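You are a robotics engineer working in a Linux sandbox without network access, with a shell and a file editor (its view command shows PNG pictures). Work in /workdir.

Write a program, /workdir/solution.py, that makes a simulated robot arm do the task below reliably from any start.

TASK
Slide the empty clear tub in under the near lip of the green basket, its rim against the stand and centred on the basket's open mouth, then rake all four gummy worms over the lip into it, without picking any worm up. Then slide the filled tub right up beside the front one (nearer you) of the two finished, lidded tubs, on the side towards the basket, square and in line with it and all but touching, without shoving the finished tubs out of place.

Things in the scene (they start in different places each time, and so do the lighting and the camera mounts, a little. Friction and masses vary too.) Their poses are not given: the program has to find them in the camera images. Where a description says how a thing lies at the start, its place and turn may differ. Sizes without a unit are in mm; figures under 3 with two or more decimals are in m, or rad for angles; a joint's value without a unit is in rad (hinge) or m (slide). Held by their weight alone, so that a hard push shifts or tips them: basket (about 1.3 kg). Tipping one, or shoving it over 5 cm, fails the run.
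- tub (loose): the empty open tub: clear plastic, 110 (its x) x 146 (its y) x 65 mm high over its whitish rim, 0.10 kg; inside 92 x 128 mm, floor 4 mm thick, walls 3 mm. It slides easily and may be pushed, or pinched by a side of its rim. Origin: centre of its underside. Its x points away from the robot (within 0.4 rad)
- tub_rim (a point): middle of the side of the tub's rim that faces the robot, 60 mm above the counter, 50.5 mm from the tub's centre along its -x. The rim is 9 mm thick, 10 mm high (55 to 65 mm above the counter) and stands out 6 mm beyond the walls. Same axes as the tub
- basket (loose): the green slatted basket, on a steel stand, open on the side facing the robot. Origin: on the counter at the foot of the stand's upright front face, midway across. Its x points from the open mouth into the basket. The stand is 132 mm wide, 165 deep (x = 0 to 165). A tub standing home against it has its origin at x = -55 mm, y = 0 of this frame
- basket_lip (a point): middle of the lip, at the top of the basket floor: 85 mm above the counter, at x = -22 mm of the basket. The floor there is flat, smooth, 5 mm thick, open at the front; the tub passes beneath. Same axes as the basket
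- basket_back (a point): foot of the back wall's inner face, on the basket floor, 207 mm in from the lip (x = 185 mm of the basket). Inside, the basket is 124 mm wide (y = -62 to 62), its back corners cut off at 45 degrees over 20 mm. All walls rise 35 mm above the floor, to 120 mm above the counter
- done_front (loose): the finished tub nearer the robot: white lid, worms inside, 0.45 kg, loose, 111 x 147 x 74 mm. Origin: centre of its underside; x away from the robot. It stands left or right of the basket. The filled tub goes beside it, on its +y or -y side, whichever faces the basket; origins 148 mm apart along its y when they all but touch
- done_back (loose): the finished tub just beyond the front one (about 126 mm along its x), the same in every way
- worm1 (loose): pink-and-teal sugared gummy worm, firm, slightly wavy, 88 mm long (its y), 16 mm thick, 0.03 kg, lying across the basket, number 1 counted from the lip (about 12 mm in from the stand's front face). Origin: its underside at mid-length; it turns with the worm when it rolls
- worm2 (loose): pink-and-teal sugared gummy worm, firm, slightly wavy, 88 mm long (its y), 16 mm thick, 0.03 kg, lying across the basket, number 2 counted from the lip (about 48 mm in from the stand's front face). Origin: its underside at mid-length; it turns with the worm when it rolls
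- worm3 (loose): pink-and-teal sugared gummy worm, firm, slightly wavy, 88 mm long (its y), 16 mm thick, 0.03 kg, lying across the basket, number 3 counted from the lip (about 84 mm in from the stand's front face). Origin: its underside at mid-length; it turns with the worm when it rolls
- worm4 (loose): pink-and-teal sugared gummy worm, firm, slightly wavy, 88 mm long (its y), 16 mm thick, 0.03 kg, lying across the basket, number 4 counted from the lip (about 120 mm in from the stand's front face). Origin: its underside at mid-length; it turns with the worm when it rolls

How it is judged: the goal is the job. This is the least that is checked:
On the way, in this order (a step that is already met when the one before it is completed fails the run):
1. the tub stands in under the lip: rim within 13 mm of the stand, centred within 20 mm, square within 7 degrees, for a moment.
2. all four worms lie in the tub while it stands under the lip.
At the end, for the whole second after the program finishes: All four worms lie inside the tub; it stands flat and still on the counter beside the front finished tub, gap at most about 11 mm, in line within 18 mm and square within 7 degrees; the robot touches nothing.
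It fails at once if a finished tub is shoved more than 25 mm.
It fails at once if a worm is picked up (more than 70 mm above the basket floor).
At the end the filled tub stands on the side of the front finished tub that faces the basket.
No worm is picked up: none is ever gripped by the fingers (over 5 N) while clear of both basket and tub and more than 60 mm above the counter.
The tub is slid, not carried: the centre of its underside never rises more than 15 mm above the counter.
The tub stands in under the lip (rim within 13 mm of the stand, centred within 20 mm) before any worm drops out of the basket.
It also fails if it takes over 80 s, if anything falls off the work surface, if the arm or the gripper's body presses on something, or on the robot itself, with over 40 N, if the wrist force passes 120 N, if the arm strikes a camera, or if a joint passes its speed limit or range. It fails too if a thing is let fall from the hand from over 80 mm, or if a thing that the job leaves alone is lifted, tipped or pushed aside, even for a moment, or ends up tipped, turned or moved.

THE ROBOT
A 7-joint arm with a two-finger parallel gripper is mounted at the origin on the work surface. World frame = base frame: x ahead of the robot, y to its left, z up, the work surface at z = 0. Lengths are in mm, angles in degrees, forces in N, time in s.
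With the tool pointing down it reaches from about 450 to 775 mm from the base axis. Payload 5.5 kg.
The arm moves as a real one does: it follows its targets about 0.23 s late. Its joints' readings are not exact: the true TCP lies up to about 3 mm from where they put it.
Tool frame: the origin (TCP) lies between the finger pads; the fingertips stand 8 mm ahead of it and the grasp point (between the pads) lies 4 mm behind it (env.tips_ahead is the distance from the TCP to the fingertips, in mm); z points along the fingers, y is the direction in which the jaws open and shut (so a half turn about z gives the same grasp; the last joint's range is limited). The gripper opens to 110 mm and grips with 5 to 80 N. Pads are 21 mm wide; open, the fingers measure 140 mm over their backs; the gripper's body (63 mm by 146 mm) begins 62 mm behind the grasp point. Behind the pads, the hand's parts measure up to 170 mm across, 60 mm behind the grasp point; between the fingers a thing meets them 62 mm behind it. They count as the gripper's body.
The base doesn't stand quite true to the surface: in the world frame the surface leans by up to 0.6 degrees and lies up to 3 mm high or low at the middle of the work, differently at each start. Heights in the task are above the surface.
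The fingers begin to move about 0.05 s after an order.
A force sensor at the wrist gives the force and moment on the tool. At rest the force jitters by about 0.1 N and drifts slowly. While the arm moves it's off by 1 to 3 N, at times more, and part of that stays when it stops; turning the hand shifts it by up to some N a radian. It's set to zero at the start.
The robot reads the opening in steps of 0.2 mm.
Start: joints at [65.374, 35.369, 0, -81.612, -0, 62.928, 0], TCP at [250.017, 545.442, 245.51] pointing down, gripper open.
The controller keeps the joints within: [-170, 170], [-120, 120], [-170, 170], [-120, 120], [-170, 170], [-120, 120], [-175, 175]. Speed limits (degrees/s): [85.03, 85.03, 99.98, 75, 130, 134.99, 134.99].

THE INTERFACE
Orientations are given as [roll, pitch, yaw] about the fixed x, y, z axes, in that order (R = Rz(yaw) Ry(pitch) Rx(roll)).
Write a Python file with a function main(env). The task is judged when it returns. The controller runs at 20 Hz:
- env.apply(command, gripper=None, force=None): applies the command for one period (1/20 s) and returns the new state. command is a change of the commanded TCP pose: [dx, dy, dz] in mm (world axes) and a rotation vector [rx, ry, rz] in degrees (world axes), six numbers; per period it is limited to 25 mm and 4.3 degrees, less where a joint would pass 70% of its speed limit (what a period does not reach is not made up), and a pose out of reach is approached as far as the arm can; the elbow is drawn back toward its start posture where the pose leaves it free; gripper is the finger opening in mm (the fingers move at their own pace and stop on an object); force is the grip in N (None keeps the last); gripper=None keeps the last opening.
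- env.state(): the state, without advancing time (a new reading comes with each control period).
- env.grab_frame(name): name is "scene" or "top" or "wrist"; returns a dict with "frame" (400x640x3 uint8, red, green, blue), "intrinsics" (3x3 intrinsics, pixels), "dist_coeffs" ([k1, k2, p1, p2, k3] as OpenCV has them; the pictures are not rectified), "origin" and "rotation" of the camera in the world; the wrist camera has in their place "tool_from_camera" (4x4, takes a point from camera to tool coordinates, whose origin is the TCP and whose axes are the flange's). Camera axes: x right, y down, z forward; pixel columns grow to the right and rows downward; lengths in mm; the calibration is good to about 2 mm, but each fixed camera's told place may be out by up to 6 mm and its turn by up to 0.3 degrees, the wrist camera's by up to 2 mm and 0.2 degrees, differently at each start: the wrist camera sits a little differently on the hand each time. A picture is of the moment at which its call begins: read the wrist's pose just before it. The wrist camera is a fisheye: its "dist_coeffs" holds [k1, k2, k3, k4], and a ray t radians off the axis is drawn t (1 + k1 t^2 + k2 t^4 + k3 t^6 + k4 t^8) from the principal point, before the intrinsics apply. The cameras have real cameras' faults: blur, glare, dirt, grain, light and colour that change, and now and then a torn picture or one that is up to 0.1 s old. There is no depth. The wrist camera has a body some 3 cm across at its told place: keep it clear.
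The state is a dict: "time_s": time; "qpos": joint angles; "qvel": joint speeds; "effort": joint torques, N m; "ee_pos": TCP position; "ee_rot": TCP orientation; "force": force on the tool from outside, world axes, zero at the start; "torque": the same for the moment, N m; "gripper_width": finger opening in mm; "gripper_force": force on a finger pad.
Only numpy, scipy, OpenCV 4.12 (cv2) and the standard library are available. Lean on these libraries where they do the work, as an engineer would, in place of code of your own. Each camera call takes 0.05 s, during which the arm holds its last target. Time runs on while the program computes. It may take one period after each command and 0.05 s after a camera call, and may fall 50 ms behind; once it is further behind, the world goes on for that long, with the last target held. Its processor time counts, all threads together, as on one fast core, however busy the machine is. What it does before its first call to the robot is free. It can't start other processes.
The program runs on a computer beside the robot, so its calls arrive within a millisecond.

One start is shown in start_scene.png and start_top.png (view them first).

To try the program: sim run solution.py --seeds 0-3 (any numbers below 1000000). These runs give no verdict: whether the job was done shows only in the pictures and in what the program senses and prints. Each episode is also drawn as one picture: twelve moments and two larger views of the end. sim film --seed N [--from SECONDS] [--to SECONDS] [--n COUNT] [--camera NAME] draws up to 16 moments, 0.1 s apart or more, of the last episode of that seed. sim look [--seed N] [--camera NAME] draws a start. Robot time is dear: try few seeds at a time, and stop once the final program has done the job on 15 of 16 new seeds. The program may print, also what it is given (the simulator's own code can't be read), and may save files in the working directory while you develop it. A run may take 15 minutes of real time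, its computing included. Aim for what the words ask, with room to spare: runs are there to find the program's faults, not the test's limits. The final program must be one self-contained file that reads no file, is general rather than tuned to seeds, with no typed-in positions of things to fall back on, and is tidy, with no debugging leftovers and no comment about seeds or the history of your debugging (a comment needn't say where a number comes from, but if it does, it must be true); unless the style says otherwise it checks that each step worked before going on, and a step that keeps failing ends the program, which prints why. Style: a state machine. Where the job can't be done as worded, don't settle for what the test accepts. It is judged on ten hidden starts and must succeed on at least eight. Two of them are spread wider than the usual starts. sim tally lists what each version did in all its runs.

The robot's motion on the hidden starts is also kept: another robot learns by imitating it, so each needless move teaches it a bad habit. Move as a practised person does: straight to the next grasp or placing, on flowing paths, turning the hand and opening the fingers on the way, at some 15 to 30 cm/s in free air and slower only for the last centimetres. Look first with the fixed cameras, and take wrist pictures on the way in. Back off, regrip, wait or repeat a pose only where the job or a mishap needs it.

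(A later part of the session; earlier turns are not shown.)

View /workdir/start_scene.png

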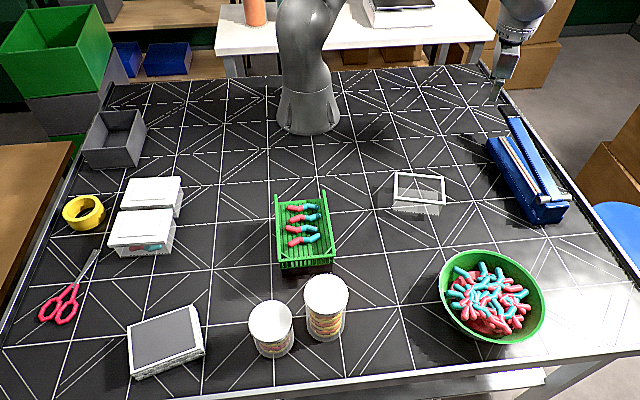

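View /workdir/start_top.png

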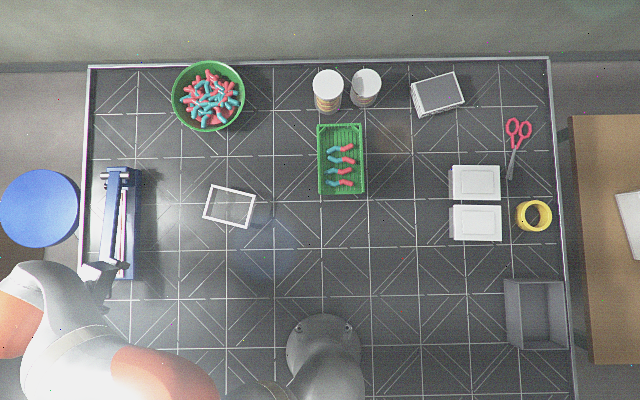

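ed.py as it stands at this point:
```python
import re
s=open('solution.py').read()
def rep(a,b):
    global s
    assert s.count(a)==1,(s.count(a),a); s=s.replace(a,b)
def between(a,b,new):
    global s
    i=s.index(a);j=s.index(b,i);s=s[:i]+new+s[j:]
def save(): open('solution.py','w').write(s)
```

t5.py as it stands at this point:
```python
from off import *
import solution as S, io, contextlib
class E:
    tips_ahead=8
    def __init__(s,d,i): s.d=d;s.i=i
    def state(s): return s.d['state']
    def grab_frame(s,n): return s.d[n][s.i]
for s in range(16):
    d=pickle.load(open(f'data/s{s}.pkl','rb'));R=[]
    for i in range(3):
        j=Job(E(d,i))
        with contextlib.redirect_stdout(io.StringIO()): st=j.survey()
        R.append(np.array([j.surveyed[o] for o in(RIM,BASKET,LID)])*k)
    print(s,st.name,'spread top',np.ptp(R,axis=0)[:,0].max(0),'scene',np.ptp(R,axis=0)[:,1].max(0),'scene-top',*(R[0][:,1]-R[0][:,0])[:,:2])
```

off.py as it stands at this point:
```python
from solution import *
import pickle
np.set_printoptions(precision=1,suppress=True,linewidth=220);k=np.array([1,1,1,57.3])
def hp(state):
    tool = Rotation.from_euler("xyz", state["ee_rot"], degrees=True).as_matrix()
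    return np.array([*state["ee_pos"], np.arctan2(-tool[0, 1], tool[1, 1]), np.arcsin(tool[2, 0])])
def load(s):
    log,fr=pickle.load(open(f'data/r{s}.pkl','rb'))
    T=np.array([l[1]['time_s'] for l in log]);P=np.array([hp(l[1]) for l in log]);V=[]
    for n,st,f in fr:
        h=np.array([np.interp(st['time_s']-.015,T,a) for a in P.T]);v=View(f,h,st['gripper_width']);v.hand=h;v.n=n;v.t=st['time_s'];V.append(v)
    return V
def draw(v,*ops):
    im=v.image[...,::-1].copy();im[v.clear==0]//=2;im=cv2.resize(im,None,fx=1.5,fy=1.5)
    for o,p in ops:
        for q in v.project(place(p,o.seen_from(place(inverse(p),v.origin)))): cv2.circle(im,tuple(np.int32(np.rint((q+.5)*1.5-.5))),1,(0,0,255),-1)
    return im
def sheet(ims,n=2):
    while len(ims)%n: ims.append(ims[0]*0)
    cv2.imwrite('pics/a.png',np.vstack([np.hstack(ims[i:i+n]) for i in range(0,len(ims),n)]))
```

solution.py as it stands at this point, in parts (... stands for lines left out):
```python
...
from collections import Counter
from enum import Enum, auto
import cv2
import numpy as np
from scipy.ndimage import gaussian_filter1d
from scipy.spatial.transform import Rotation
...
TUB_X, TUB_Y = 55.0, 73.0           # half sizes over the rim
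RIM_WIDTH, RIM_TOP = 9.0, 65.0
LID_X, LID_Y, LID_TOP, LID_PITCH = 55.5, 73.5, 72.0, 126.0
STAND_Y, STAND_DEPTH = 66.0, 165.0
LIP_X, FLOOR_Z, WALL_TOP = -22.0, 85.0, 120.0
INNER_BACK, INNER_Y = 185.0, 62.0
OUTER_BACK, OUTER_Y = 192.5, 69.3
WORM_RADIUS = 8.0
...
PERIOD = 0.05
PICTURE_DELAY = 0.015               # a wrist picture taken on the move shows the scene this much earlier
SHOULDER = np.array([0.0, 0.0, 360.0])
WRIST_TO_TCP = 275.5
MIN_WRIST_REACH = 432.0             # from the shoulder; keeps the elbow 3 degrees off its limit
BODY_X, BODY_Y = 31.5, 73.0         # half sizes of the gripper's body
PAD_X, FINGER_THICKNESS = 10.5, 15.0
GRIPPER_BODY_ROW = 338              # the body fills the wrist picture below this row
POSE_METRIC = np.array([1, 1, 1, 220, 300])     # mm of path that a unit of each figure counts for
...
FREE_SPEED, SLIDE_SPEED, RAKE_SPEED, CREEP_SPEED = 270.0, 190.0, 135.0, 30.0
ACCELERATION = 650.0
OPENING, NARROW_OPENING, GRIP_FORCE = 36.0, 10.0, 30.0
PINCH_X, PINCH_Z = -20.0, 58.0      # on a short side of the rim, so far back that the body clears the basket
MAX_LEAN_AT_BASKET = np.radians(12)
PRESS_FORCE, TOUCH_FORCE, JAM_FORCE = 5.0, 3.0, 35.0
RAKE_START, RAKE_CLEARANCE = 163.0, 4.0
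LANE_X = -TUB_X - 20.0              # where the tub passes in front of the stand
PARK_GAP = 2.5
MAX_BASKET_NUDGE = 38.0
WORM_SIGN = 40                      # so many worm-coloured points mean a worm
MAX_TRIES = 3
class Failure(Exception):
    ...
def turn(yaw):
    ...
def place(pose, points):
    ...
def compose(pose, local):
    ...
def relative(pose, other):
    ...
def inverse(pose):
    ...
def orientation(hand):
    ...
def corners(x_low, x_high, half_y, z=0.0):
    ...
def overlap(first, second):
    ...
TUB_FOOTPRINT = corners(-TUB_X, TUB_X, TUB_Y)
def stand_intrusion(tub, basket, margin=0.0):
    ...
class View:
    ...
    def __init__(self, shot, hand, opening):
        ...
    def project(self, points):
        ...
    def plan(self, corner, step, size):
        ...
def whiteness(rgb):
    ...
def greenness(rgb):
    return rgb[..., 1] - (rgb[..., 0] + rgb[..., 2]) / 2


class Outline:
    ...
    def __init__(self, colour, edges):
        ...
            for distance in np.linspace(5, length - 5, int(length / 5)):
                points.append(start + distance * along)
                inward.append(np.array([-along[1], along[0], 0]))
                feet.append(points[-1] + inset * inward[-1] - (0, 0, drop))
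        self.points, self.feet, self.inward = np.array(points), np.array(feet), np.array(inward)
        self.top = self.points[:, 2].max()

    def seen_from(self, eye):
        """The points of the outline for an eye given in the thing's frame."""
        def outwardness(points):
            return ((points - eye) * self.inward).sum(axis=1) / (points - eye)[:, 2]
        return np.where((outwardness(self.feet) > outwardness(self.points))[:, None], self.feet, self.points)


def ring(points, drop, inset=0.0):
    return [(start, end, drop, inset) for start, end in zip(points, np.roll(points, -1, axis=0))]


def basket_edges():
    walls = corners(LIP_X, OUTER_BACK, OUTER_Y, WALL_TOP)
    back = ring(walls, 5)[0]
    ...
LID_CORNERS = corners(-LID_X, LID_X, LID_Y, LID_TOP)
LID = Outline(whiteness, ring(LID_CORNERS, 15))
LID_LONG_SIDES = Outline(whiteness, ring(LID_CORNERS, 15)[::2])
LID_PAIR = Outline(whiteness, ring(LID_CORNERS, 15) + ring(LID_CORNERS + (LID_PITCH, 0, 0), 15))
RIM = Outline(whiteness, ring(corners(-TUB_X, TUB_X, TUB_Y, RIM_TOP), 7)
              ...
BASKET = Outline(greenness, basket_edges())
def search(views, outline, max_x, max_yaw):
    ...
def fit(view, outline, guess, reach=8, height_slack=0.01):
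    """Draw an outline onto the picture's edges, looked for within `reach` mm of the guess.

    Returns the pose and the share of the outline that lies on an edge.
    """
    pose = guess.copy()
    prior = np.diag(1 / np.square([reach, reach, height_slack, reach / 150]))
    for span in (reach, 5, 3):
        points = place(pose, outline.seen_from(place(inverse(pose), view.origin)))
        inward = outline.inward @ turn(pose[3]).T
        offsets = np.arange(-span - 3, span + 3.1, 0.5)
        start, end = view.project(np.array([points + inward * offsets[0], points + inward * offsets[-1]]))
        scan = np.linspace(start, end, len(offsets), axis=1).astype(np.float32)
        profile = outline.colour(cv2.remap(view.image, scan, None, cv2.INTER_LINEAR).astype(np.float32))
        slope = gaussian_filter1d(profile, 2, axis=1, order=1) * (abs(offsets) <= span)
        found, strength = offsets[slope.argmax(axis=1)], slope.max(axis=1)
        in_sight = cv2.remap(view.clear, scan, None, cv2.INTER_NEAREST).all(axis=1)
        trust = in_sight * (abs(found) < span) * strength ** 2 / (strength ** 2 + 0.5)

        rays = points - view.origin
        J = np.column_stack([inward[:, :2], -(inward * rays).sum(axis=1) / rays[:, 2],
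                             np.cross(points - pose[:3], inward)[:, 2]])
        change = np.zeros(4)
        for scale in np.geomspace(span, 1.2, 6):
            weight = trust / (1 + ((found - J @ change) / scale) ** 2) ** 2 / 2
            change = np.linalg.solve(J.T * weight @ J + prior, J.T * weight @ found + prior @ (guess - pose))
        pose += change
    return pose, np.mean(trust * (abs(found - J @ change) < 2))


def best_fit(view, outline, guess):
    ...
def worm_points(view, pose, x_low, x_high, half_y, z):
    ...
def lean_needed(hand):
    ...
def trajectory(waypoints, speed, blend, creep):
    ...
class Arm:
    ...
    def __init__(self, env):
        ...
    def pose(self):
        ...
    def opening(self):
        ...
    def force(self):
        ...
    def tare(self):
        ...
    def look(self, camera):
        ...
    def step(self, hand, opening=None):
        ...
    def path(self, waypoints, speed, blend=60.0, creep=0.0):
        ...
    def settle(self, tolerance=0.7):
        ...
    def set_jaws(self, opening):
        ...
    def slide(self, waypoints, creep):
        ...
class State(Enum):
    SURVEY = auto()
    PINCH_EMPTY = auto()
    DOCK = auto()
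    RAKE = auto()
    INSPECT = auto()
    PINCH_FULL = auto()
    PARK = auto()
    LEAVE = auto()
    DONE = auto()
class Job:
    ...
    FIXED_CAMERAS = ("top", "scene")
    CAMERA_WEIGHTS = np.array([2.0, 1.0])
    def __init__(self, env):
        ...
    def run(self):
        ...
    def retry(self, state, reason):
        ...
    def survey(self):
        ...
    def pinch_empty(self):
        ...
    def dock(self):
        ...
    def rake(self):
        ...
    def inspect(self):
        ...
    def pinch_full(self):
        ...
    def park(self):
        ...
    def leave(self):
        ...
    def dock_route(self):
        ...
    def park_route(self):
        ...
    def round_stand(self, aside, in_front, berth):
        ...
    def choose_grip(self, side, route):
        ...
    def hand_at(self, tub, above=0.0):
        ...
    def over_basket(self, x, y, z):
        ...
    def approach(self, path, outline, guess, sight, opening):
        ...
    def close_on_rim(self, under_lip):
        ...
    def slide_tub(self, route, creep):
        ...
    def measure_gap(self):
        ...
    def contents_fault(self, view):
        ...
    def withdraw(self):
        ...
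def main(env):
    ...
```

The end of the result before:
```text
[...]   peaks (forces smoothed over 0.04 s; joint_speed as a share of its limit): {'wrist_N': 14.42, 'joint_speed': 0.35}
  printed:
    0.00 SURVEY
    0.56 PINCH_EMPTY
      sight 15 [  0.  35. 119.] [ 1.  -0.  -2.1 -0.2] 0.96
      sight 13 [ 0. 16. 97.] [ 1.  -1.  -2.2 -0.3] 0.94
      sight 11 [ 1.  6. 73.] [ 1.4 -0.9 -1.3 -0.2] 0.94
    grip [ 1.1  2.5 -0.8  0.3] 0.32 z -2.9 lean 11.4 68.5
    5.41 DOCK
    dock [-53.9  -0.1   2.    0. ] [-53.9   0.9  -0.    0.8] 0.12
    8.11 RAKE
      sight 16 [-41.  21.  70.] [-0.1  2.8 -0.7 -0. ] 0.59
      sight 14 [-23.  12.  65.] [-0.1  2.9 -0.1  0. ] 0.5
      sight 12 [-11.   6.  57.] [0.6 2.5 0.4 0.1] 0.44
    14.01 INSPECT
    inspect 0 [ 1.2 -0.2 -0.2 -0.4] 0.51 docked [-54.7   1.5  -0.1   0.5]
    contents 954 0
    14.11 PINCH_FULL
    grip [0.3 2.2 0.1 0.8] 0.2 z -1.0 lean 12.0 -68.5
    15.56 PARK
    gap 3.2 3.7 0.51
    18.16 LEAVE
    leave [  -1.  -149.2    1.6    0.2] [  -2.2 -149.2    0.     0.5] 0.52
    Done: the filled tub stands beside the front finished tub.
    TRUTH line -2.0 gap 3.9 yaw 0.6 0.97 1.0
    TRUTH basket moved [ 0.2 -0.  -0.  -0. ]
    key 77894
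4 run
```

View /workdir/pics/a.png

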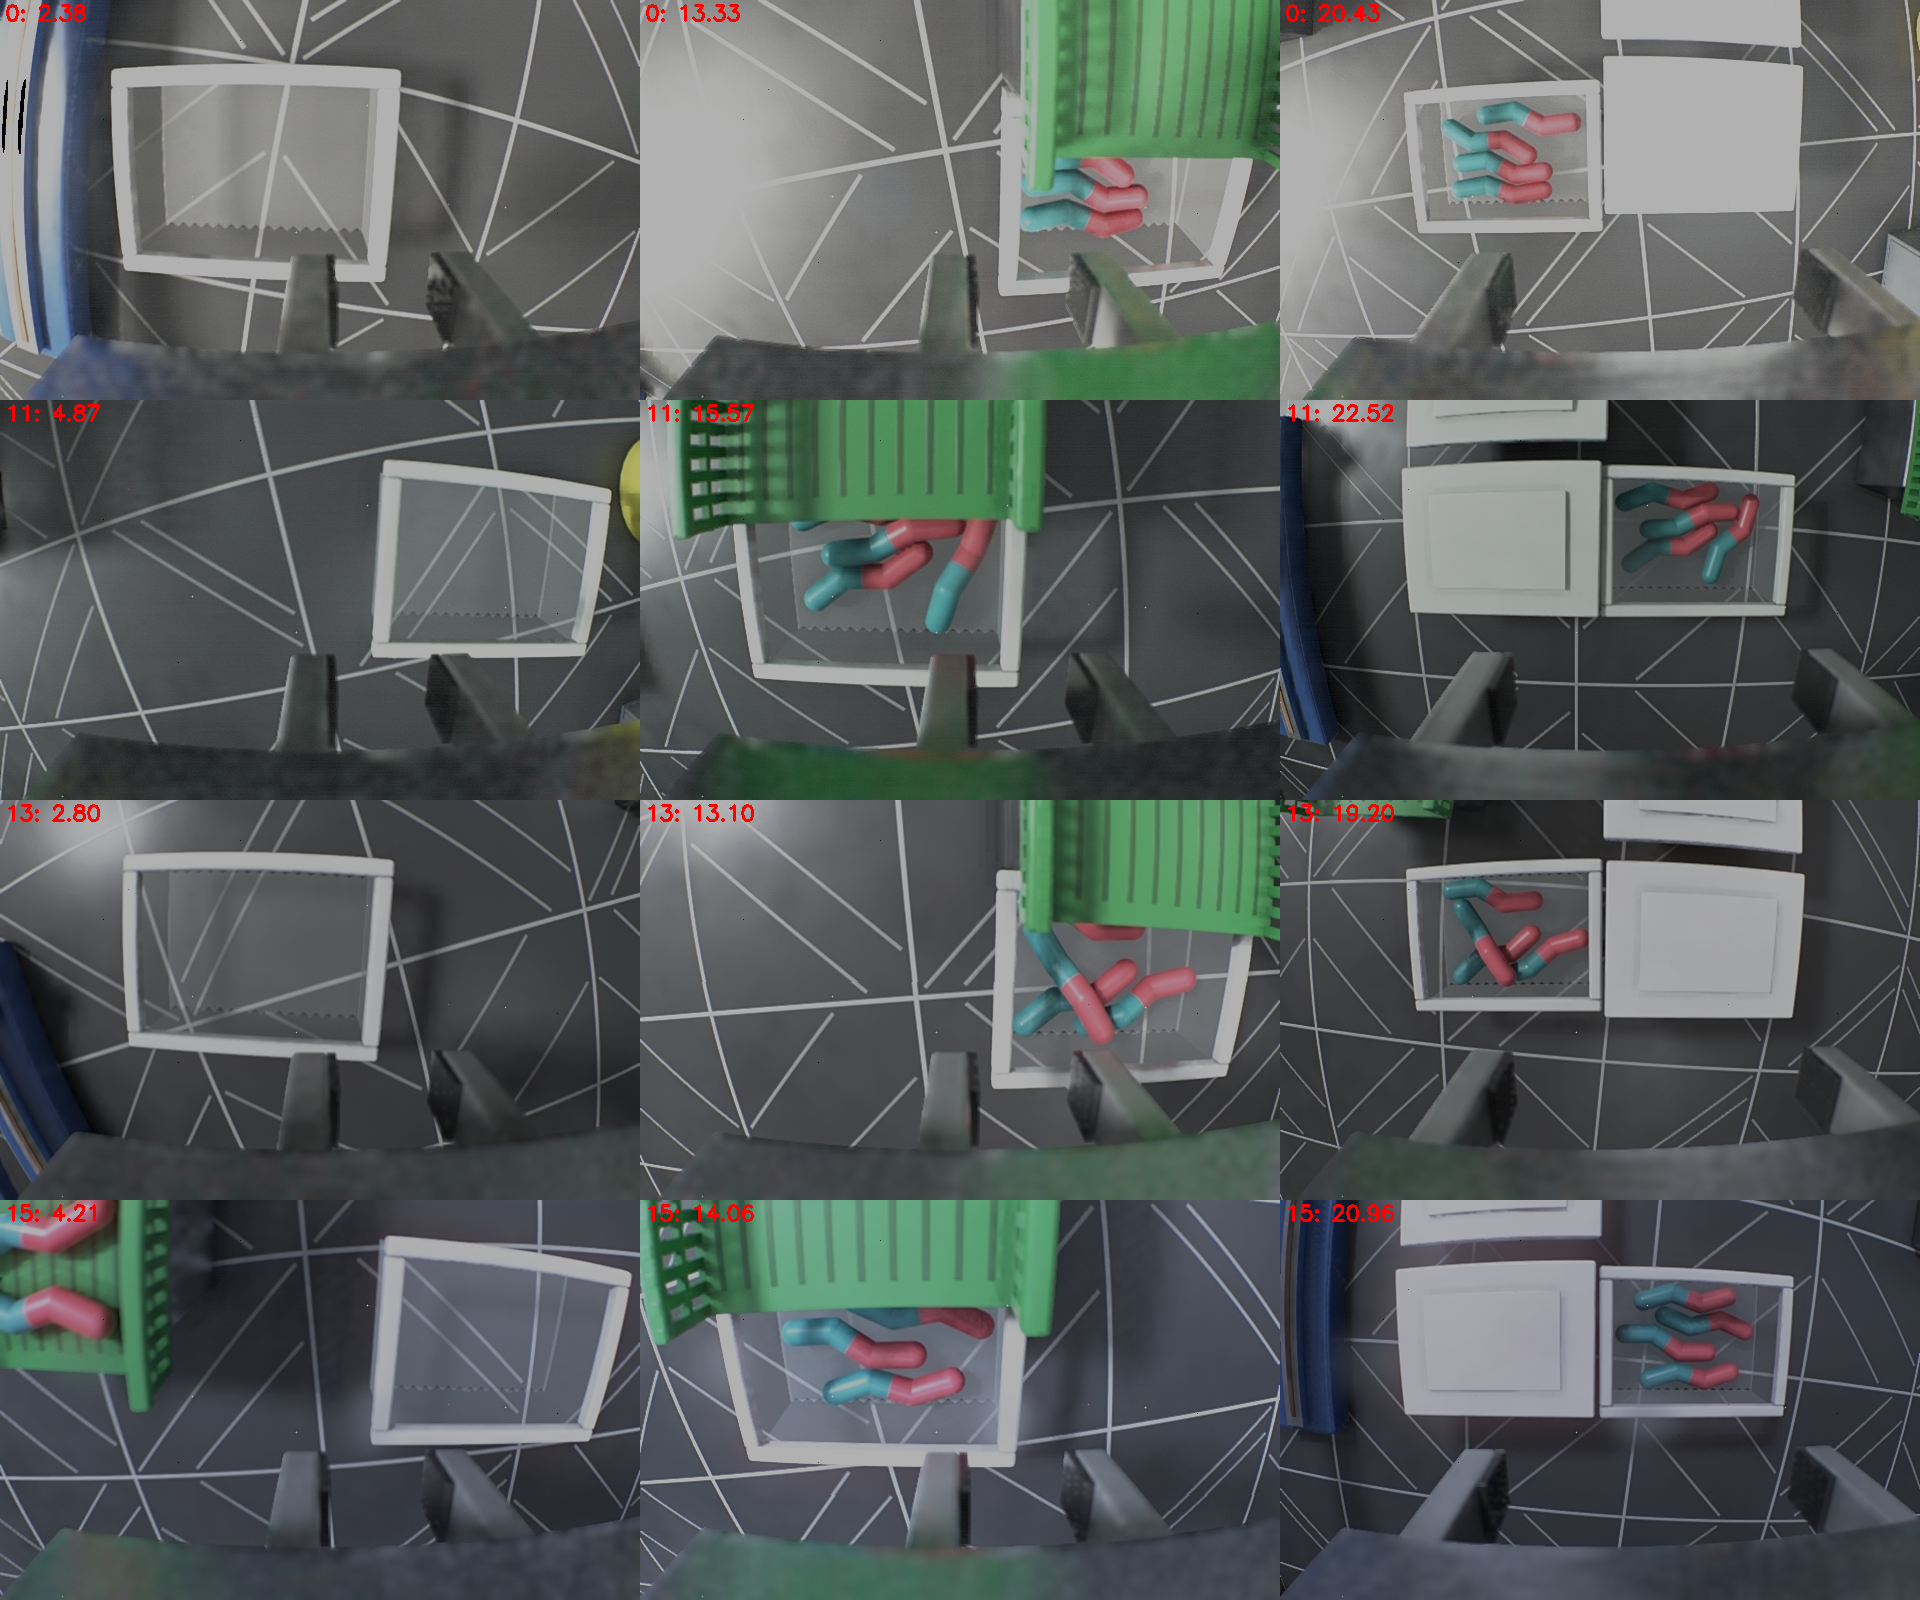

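```bash
cd /workdir; cat > t8.py <<'E'
from off import *
log,_=pickle.load(open('data/r0.pkl','rb'))
for c,st in log:
    if 9.6<st['time_s']<12.2 or abs(st['force']).max()>15 : print(round(st['time_s'],2),st['ee_pos'],st['force'])
print([round(st['force'][2]) for c,st in log if 3.5<st['time_s']<7])
V=load(0);ims=[]
t=best_fit(V[0],RIM,search(V[:2],RIM,700,.6)[1][0])[0];b=best_fit(V[0],BASKET,search(V[:2],BASKET,700,.4)[1][0])[0]
t[0]-=10;b[0]-=10
for i in(4,5): t,q=fit(V[i],RIM,t,14,5);ims.append(draw(V[i],(RIM,t)));print(t*k,q)
for i in(7,9): b,q=fit(V[i],BASKET,b,14,5);ims.append(draw(V[i],(BASKET,b)));print(b*k,q)
sheet(ims)
E
python3 t8.py
```

View /workdir/pics/a.png

```text
9.63 [695.7  18.3 114.6] [ 2.1 -1.6 -0.6]
9.68 [695.8  18.2 109.6] [ 1.5 -1.4 -0.5]
9.73 [695.8  18.  105.5] [ 1.1 -1.3 -0.8]
9.78 [695.8  17.9 102.2] [ 1.  -1.1 -0.6]
9.83 [695.8  17.9  99.6] [ 1.1 -1.  -0.2]
9.88 [695.8  17.9  97.6] [ 0.8 -1.3 -0.4]
9.93 [695.8  17.8  96. ] [ 0.7 -0.9 -0.5]
9.98 [695.8  17.7  94.9] [-8.9 -1.9 26.7]
10.03 [695.9  17.7  94.9] [-11.7  -2.3  38.2]
10.08 [696.   17.8  94.8] [-13.2  -2.7  46. ]
10.13 [696.2  17.8  94.7] [-14.   -3.1  50.8]
10.18 [696.3  17.7  94.6] [-14.6  -3.2  54.1]
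10.23 [696.4  17.7  94.7] [-15.1  -3.3  56.3]
10.28 [696.4  17.8  94.7] [-15.1  -3.5  57.7]
10.33 [696.4  17.8  94.6] [-15.3  -3.6  58.5]
10.38 [696.5  17.7  94.6] [-15.5  -3.6  59.2]
10.43 [696.5  17.7  94.6] [-15.4  -3.7  59.6]
10.48 [696.5  17.7  94.6] [-15.4  -3.6  59.9]
10.53 [696.5  17.7  94.6] [-15.5  -3.6  60. ]
10.58 [696.5  17.7  94.6] [-15.5  -3.6  60.2]
10.63 [696.4  17.7  94.7] [-14.6  -3.8  58.6]
10.68 [696.1  17.7  94.7] [-12.9  -3.7  54.7]
10.73 [695.4  17.9  94.8] [ 3.7 -5.3 38.2]
10.78 [694.5  18.1  94.8] [12.9 -2.8 25.5]
10.83 [691.8  18.6  94.9] [10.9 -2.7 20.8]
10.88 [687.9  19.3  95. ] [ 9.8 -2.3 15.5]
10.93 [683.1  20.2  95.1] [ 7.9 -2.3  8.6]
10.98 [677.7  21.1  95.2] [ 5.2 -1.6  3.1]
11.03 [671.7  22.1  95.3] [ 1.5 -1.9  0.1]
11.08 [665.5  23.2  95.5] [ 1.2 -1.7 -0.8]
11.13 [659.4  24.3  95.8] [ 1.1 -1.5  0.1]
11.18 [653.1  25.4  96. ] [ 0.8 -0.7 -0.7]
11.23 [646.8  26.6  96.2] [ 0.8 -0.3  0.1]
11.28 [640.3  27.8  96.3] [ 0.6 -1.2  0.3]
11.33 [633.8  28.9  96.4] [ 0.5 -1.4 -0.2]
11.38 [627.3  30.1  96.4] [ 1.4 -1.7 -0.3]
11.43 [620.8  31.3  96.5] [ 1.5 -1.9 -1.2]
11.48 [614.2  32.5  96.5] [ 1.3 -1.2 -1.1]
11.53 [607.6  33.6  96.4] [ 1.2 -1.7 -0.4]
11.58 [601.1  34.9  96.5] [ 1.  -1.  -0.3]
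11.63 [594.5  36.   96.5] [ 1.3 -1.9  1.1]
11.68 [587.9  37.2  96.5] [ 1.4 -2.3  0.9]
11.73 [581.3  38.4  96.5] [ 2.3 -2.2  0.4]
11.78 [574.8  39.5  96.5] [ 1.6 -2.1  0.2]
11.83 [568.2  40.7  96.5] [ 0.8 -1.7 -0. ]
11.88 [561.6  41.9  96.5] [ 1.  -2.1 -0.5]
11.93 [555.   43.1  96.5] [ 2.5 -2.1  0.2]
11.98 [548.4  44.3  96.5] [ 1.7 -1.4  0.2]
12.03 [541.9  45.5  96.5] [ 1.  -2.  -0.6]
12.08 [535.3  46.6  96.5] [ 1.7 -1.  -0.3]
12.13 [528.7  47.8  96.5] [ 1.4 -1.4 -0.6]
12.18 [522.1  49.2  96.6] [ 1.3 -1.4  0.1]
[3, 4, 3, 3, 3, 3, 2, 2, 3, 3, 2, 2, 2, 2, 1, 1, 1, 1, 0, 0, 1, 1, 2, 2, 1, 1, 1, 1, 1, 0, -1, -1, 0, 1, 1, 1, 2, 2, 2, 2, 2, 0, 1, 1, 2, 1, 3, 3, 2, 1, 0, 0, 0, 1, 3, 4, 4, 4, 5, 4, 4, 4, 4, 4, 5, 0, 0, 0]
[425.  478.   10.7   9. ] 0.884048
[424.9 479.3  12.    9. ] 0.47017628
[536.3  46.5  -5.4 -10.2] 0.5357991
[535.1  47.1  -4.1 -10.4] 0.41179073
```

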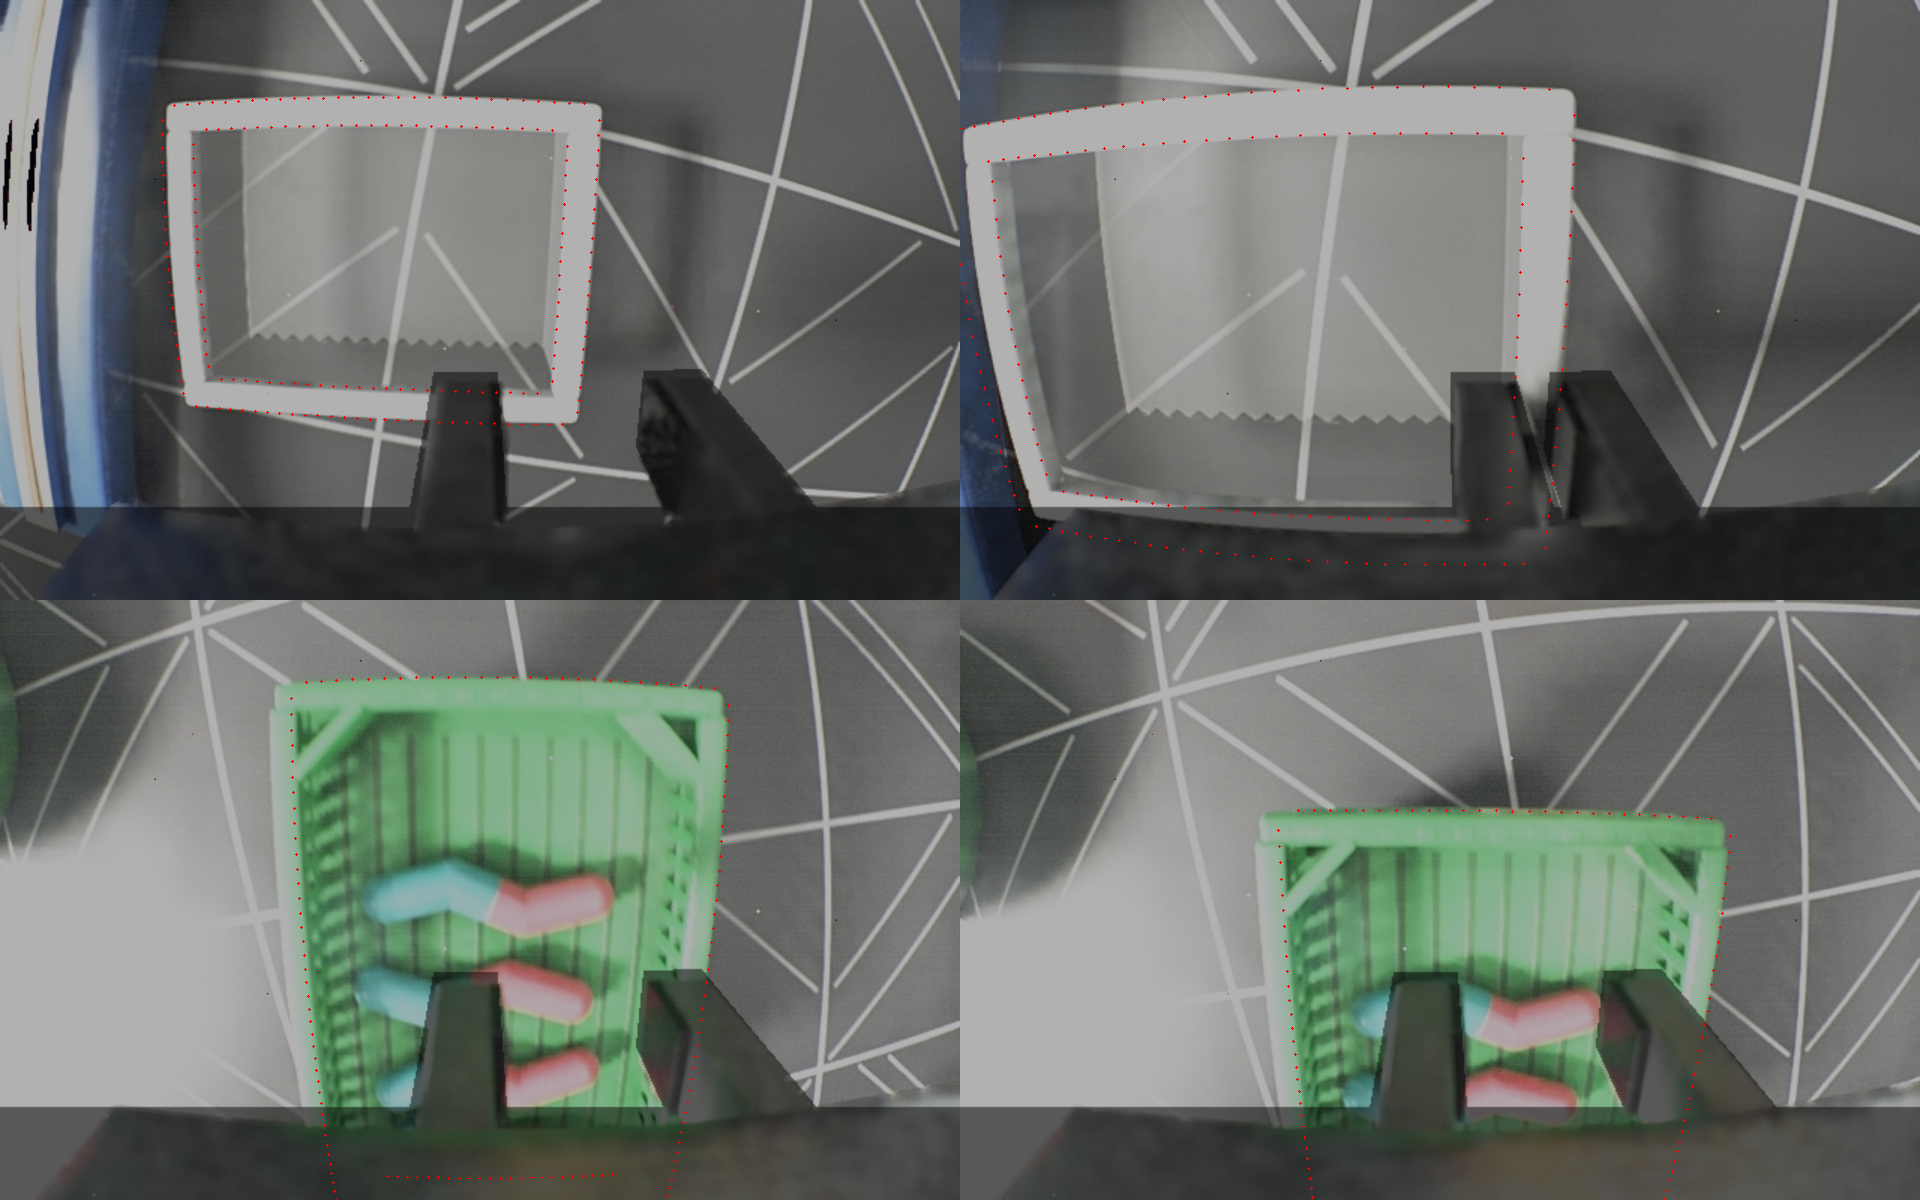

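```bash
cd /workdir; cat > e7.py <<'E'
from ed import *
between("    def seen_from(","def ring(",'''    def seen_from(self, eye):
        """The outline's points for an eye given in the thing's frame, and how wide the side looks at each."""
        rays = self.feet - eye
        feet_at_edge_height = eye + rays * ((self.points - eye)[:, 2] / rays[:, 2])[:, None]
        side = np.maximum(((self.points - feet_at_edge_height) * self.inward).sum(axis=1), 0)
        return np.where(side[:, None] > 0, self.feet, self.points), side


''')
rep("        points = place(pose, outline.seen_from(place(inverse(pose), view.origin)))\n","        points, side = outline.seen_from(place(inverse(pose), view.origin))\n        points = place(pose, points)\n")
rep("            weight = trust / (1 + ((found - J @ change) / scale) ** 2) ** 2 / 2\n","            # A side may be lit or in shade, so the wider it looks, the less its edge counts.\n            weight = trust / (1 + ((found - J @ change) / scale) ** 2) ** 2 / (2 + 3 * side ** 2)\n")
rep("    return rgb[..., 1] - (rgb[..., 0] + rgb[..., 2]) / 2\n",'''    """Levels off early, so that green made pale by glare still stands out from the grey around it."""
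    green = rgb[..., 1] - (rgb[..., 0] + rgb[..., 2]) / 2
    return 60 * np.tanh(np.maximum(green, 0) / 16)
''')
save()
E
cp solution.py prev.py; python3 e7.py; sed -i 's/v.origin))))/v.origin))[0]))/' off.py
cat > t9.py <<'E'
from off import *
import prev
for s in(0,2,5,6,9,11,13,15):
    V=load(s);W=[v for v in V if v.n=='wrist']
    P=[np.mean([best_fit(v,o,p)[0] for v,p in zip(V,search(V[:2],o,700,my)[1])],0) for o,my in((RIM,.6),(BASKET,.4))]
    T=np.array([fit(v,RIM,P[0],14,5)[0] for v in W[:3]]);t=np.median(T,0)
    b0=P[1]+(t-P[0])*[1,1,0,0]
    B=np.array([fit(v,BASKET,b0,14,5)[0] for v in W[5:8]]);B0=np.array([prev.fit(v,prev.BASKET,b0,14,5)[0] for v in W[5:8]])
    g=fit(W[3],RIM,t,6,3)[0];dz=W[4].hand[2]-W[3].hand[2];td=compose(W[4].hand,relative(W[3].hand,t))
    ti,q=fit(W[8],RIM,td,10,5);bd,qd=fit(W[4],BASKET,np.median(B,0))
    print(s,'tub z@dock',T[:,2]+dz,'grip %.1f insp %.1f'%(g[2]+dz,ti[2]),'basket z',B[:,2],'old',B0[:,2],'dock',relative(bd,td)*k,round(qd,2))
E
python3 t9.py; python3 t5.py
```

```text
0 tub z@dock [8.2 7.8 7.2] grip 4.9 insp 3.6 basket z [2.1 2.  2.9] old [-5.2 -4.9 -4.1] dock [-75.4  -0.1   5.7  -0.3] 0.02
2 tub z@dock [1.8 1.6 1.7] grip -0.2 insp -0.6 basket z [1.7 2.3 2.5] old [-0.6 -0.3  0.1] dock [-56.2  -0.2  -0.5   0.6] 0.21
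5 tub z@dock [1.5 1.7 1.9] grip 1.4 insp -0.4 basket z [1.4 1.7 2.1] old [-0.7 -0.3  0.2] dock [-54.   -3.2  -0.1   0.8] 0.13
6 tub z@dock [5.3 5.7 6.1] grip 4.8 insp 3.5 basket z [5.2 5.4 5.3] old [2.8 3.  3.5] dock [-53.9   0.8   0.5   0.9] 0.13
9 tub z@dock [2.4 2.6 3.2] grip 2.2 insp -0.2 basket z [1.5 1.8 1.8] old [-0.5 -0.2  0.1] dock [-52.1  -3.8   0.9   1.2] 0.14
11 tub z@dock [-0.5 -0.6 -0.3] grip -0.6 insp -4.7 basket z [0.8 1.  1. ] old [-4.1 -3.3 -2.8] dock [-53.4  -2.1  -1.5   1. ] 0.13
13 tub z@dock [4.2 3.7 3.5] grip 1.3 insp 1.7 basket z [2.8 2.9 3.3] old [0.2 0.8 1. ] dock [-55.9   0.7   0.7   0.9] 0.22
15 tub z@dock [-0.   0.   0.6] grip 0.6 insp -1.0 basket z [0.4 0.9 1.1] old [-1.3 -0.9 -0.6] dock [-55.1  -3.3  -0.9   0.7] 0.12
0 PINCH_EMPTY spread top [0.1 0.2 0.  0.1] scene [17.9  4.1  0.   2.3] scene-top [-22.8   6.7] [19.1 -7.7] [-14.7  -3.1]
1 PINCH_EMPTY spread top [0.8 0.1 0.  0.4] scene [0.2 0.4 0.  0.3] scene-top [  8.1 -11.1] [  8.9 -10.5] [10.7 -7.1]
2 PINCH_EMPTY spread top [0.8 0.2 0.  0.3] scene [0.4 0.3 0.  0.2] scene-top [-9.6  2.7] [-8.6  1.7] [-1.1  6.2]
3 PINCH_EMPTY spread top [0.1 1.4 0.  0.2] scene [0.5 0.4 0.  0.2] scene-top [2. 1.] [0.7 3.5] [8.5 7.1]
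4 PINCH_EMPTY spread top [0.1 0.2 0.  0.1] scene [0.5 0.4 0.  0.2] scene-top [-12.1   4.7] [15.9 -6.8] [-4.8 -5. ]
5 PINCH_EMPTY spread top [0.2 0.7 0.  0.1] scene [7.9 1.4 0.  0.3] scene-top [ 3.7 -5. ] [25.3 -3.9] [-2.4 -2.7]
6 PINCH_EMPTY spread top [0.6 4.2 0.  0.8] scene [16.6  1.9  0.   1.3] scene-top [19.1  0.5] [-0.3 -1. ] [-0.   3.2]
7 PINCH_EMPTY spread top [0.1 0.2 0.  0.1] scene [19.9  2.5  0.   0.5] scene-top [-6.4  7.9] [11.9  0.2] [-1.5  4.3]
8 PINCH_EMPTY spread top [0.2 0.1 0.  0.1] scene [0.2 0.1 0.  0.1] scene-top [7.6 2.8] [ 6.2 -1.1] [11.1  2.4]
9 PINCH_EMPTY spread top [0.4 1.4 0.  0.8] scene [11.3  0.8  0.   0.1] scene-top [-8.   2.4] [18.5  4.6] [-10.5   0.3]
10 PINCH_EMPTY spread top [0.8 3.  0.  0.5] scene [0.3 0.3 0.  0.2] scene-top [-1.5  5.2] [-1.   7.4] [4.2 5.4]
11 PINCH_EMPTY spread top [0.2 0.7 0.  1. ] scene [0.3 0.2 0.  0.2] scene-top [ 4.5 -2.2] [ 3.9 -1.4] [ 7.6 -8.1]
12 PINCH_EMPTY spread top [0.4 3.1 0.  0.3] scene [0.1 0.1 0.  0.1] scene-top [ 7.2 -6.4] [ 3.3 -5. ] [ 6.9 -2.5]
13 PINCH_EMPTY spread top [0.3 3.3 0.  0.5] scene [1.1 0.5 0.  1. ] scene-top [-6.3 -3.5] [-8.8 -1.7] [-7.  -1.2]
14 PINCH_EMPTY spread top [0.6 3.8 0.  0.2] scene [0.2 0.2 0.  0.4] scene-top [2.3 0.8] [-1.4  0.8] [ 2.7 -2.2]
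15 PINCH_EMPTY spread top [0.3 0.2 0.  0.2] scene [0.6 0.2 0.  0.1] scene-top [6.5 0.2] [2.9 0.3] [ 3.3 -2.3]
```

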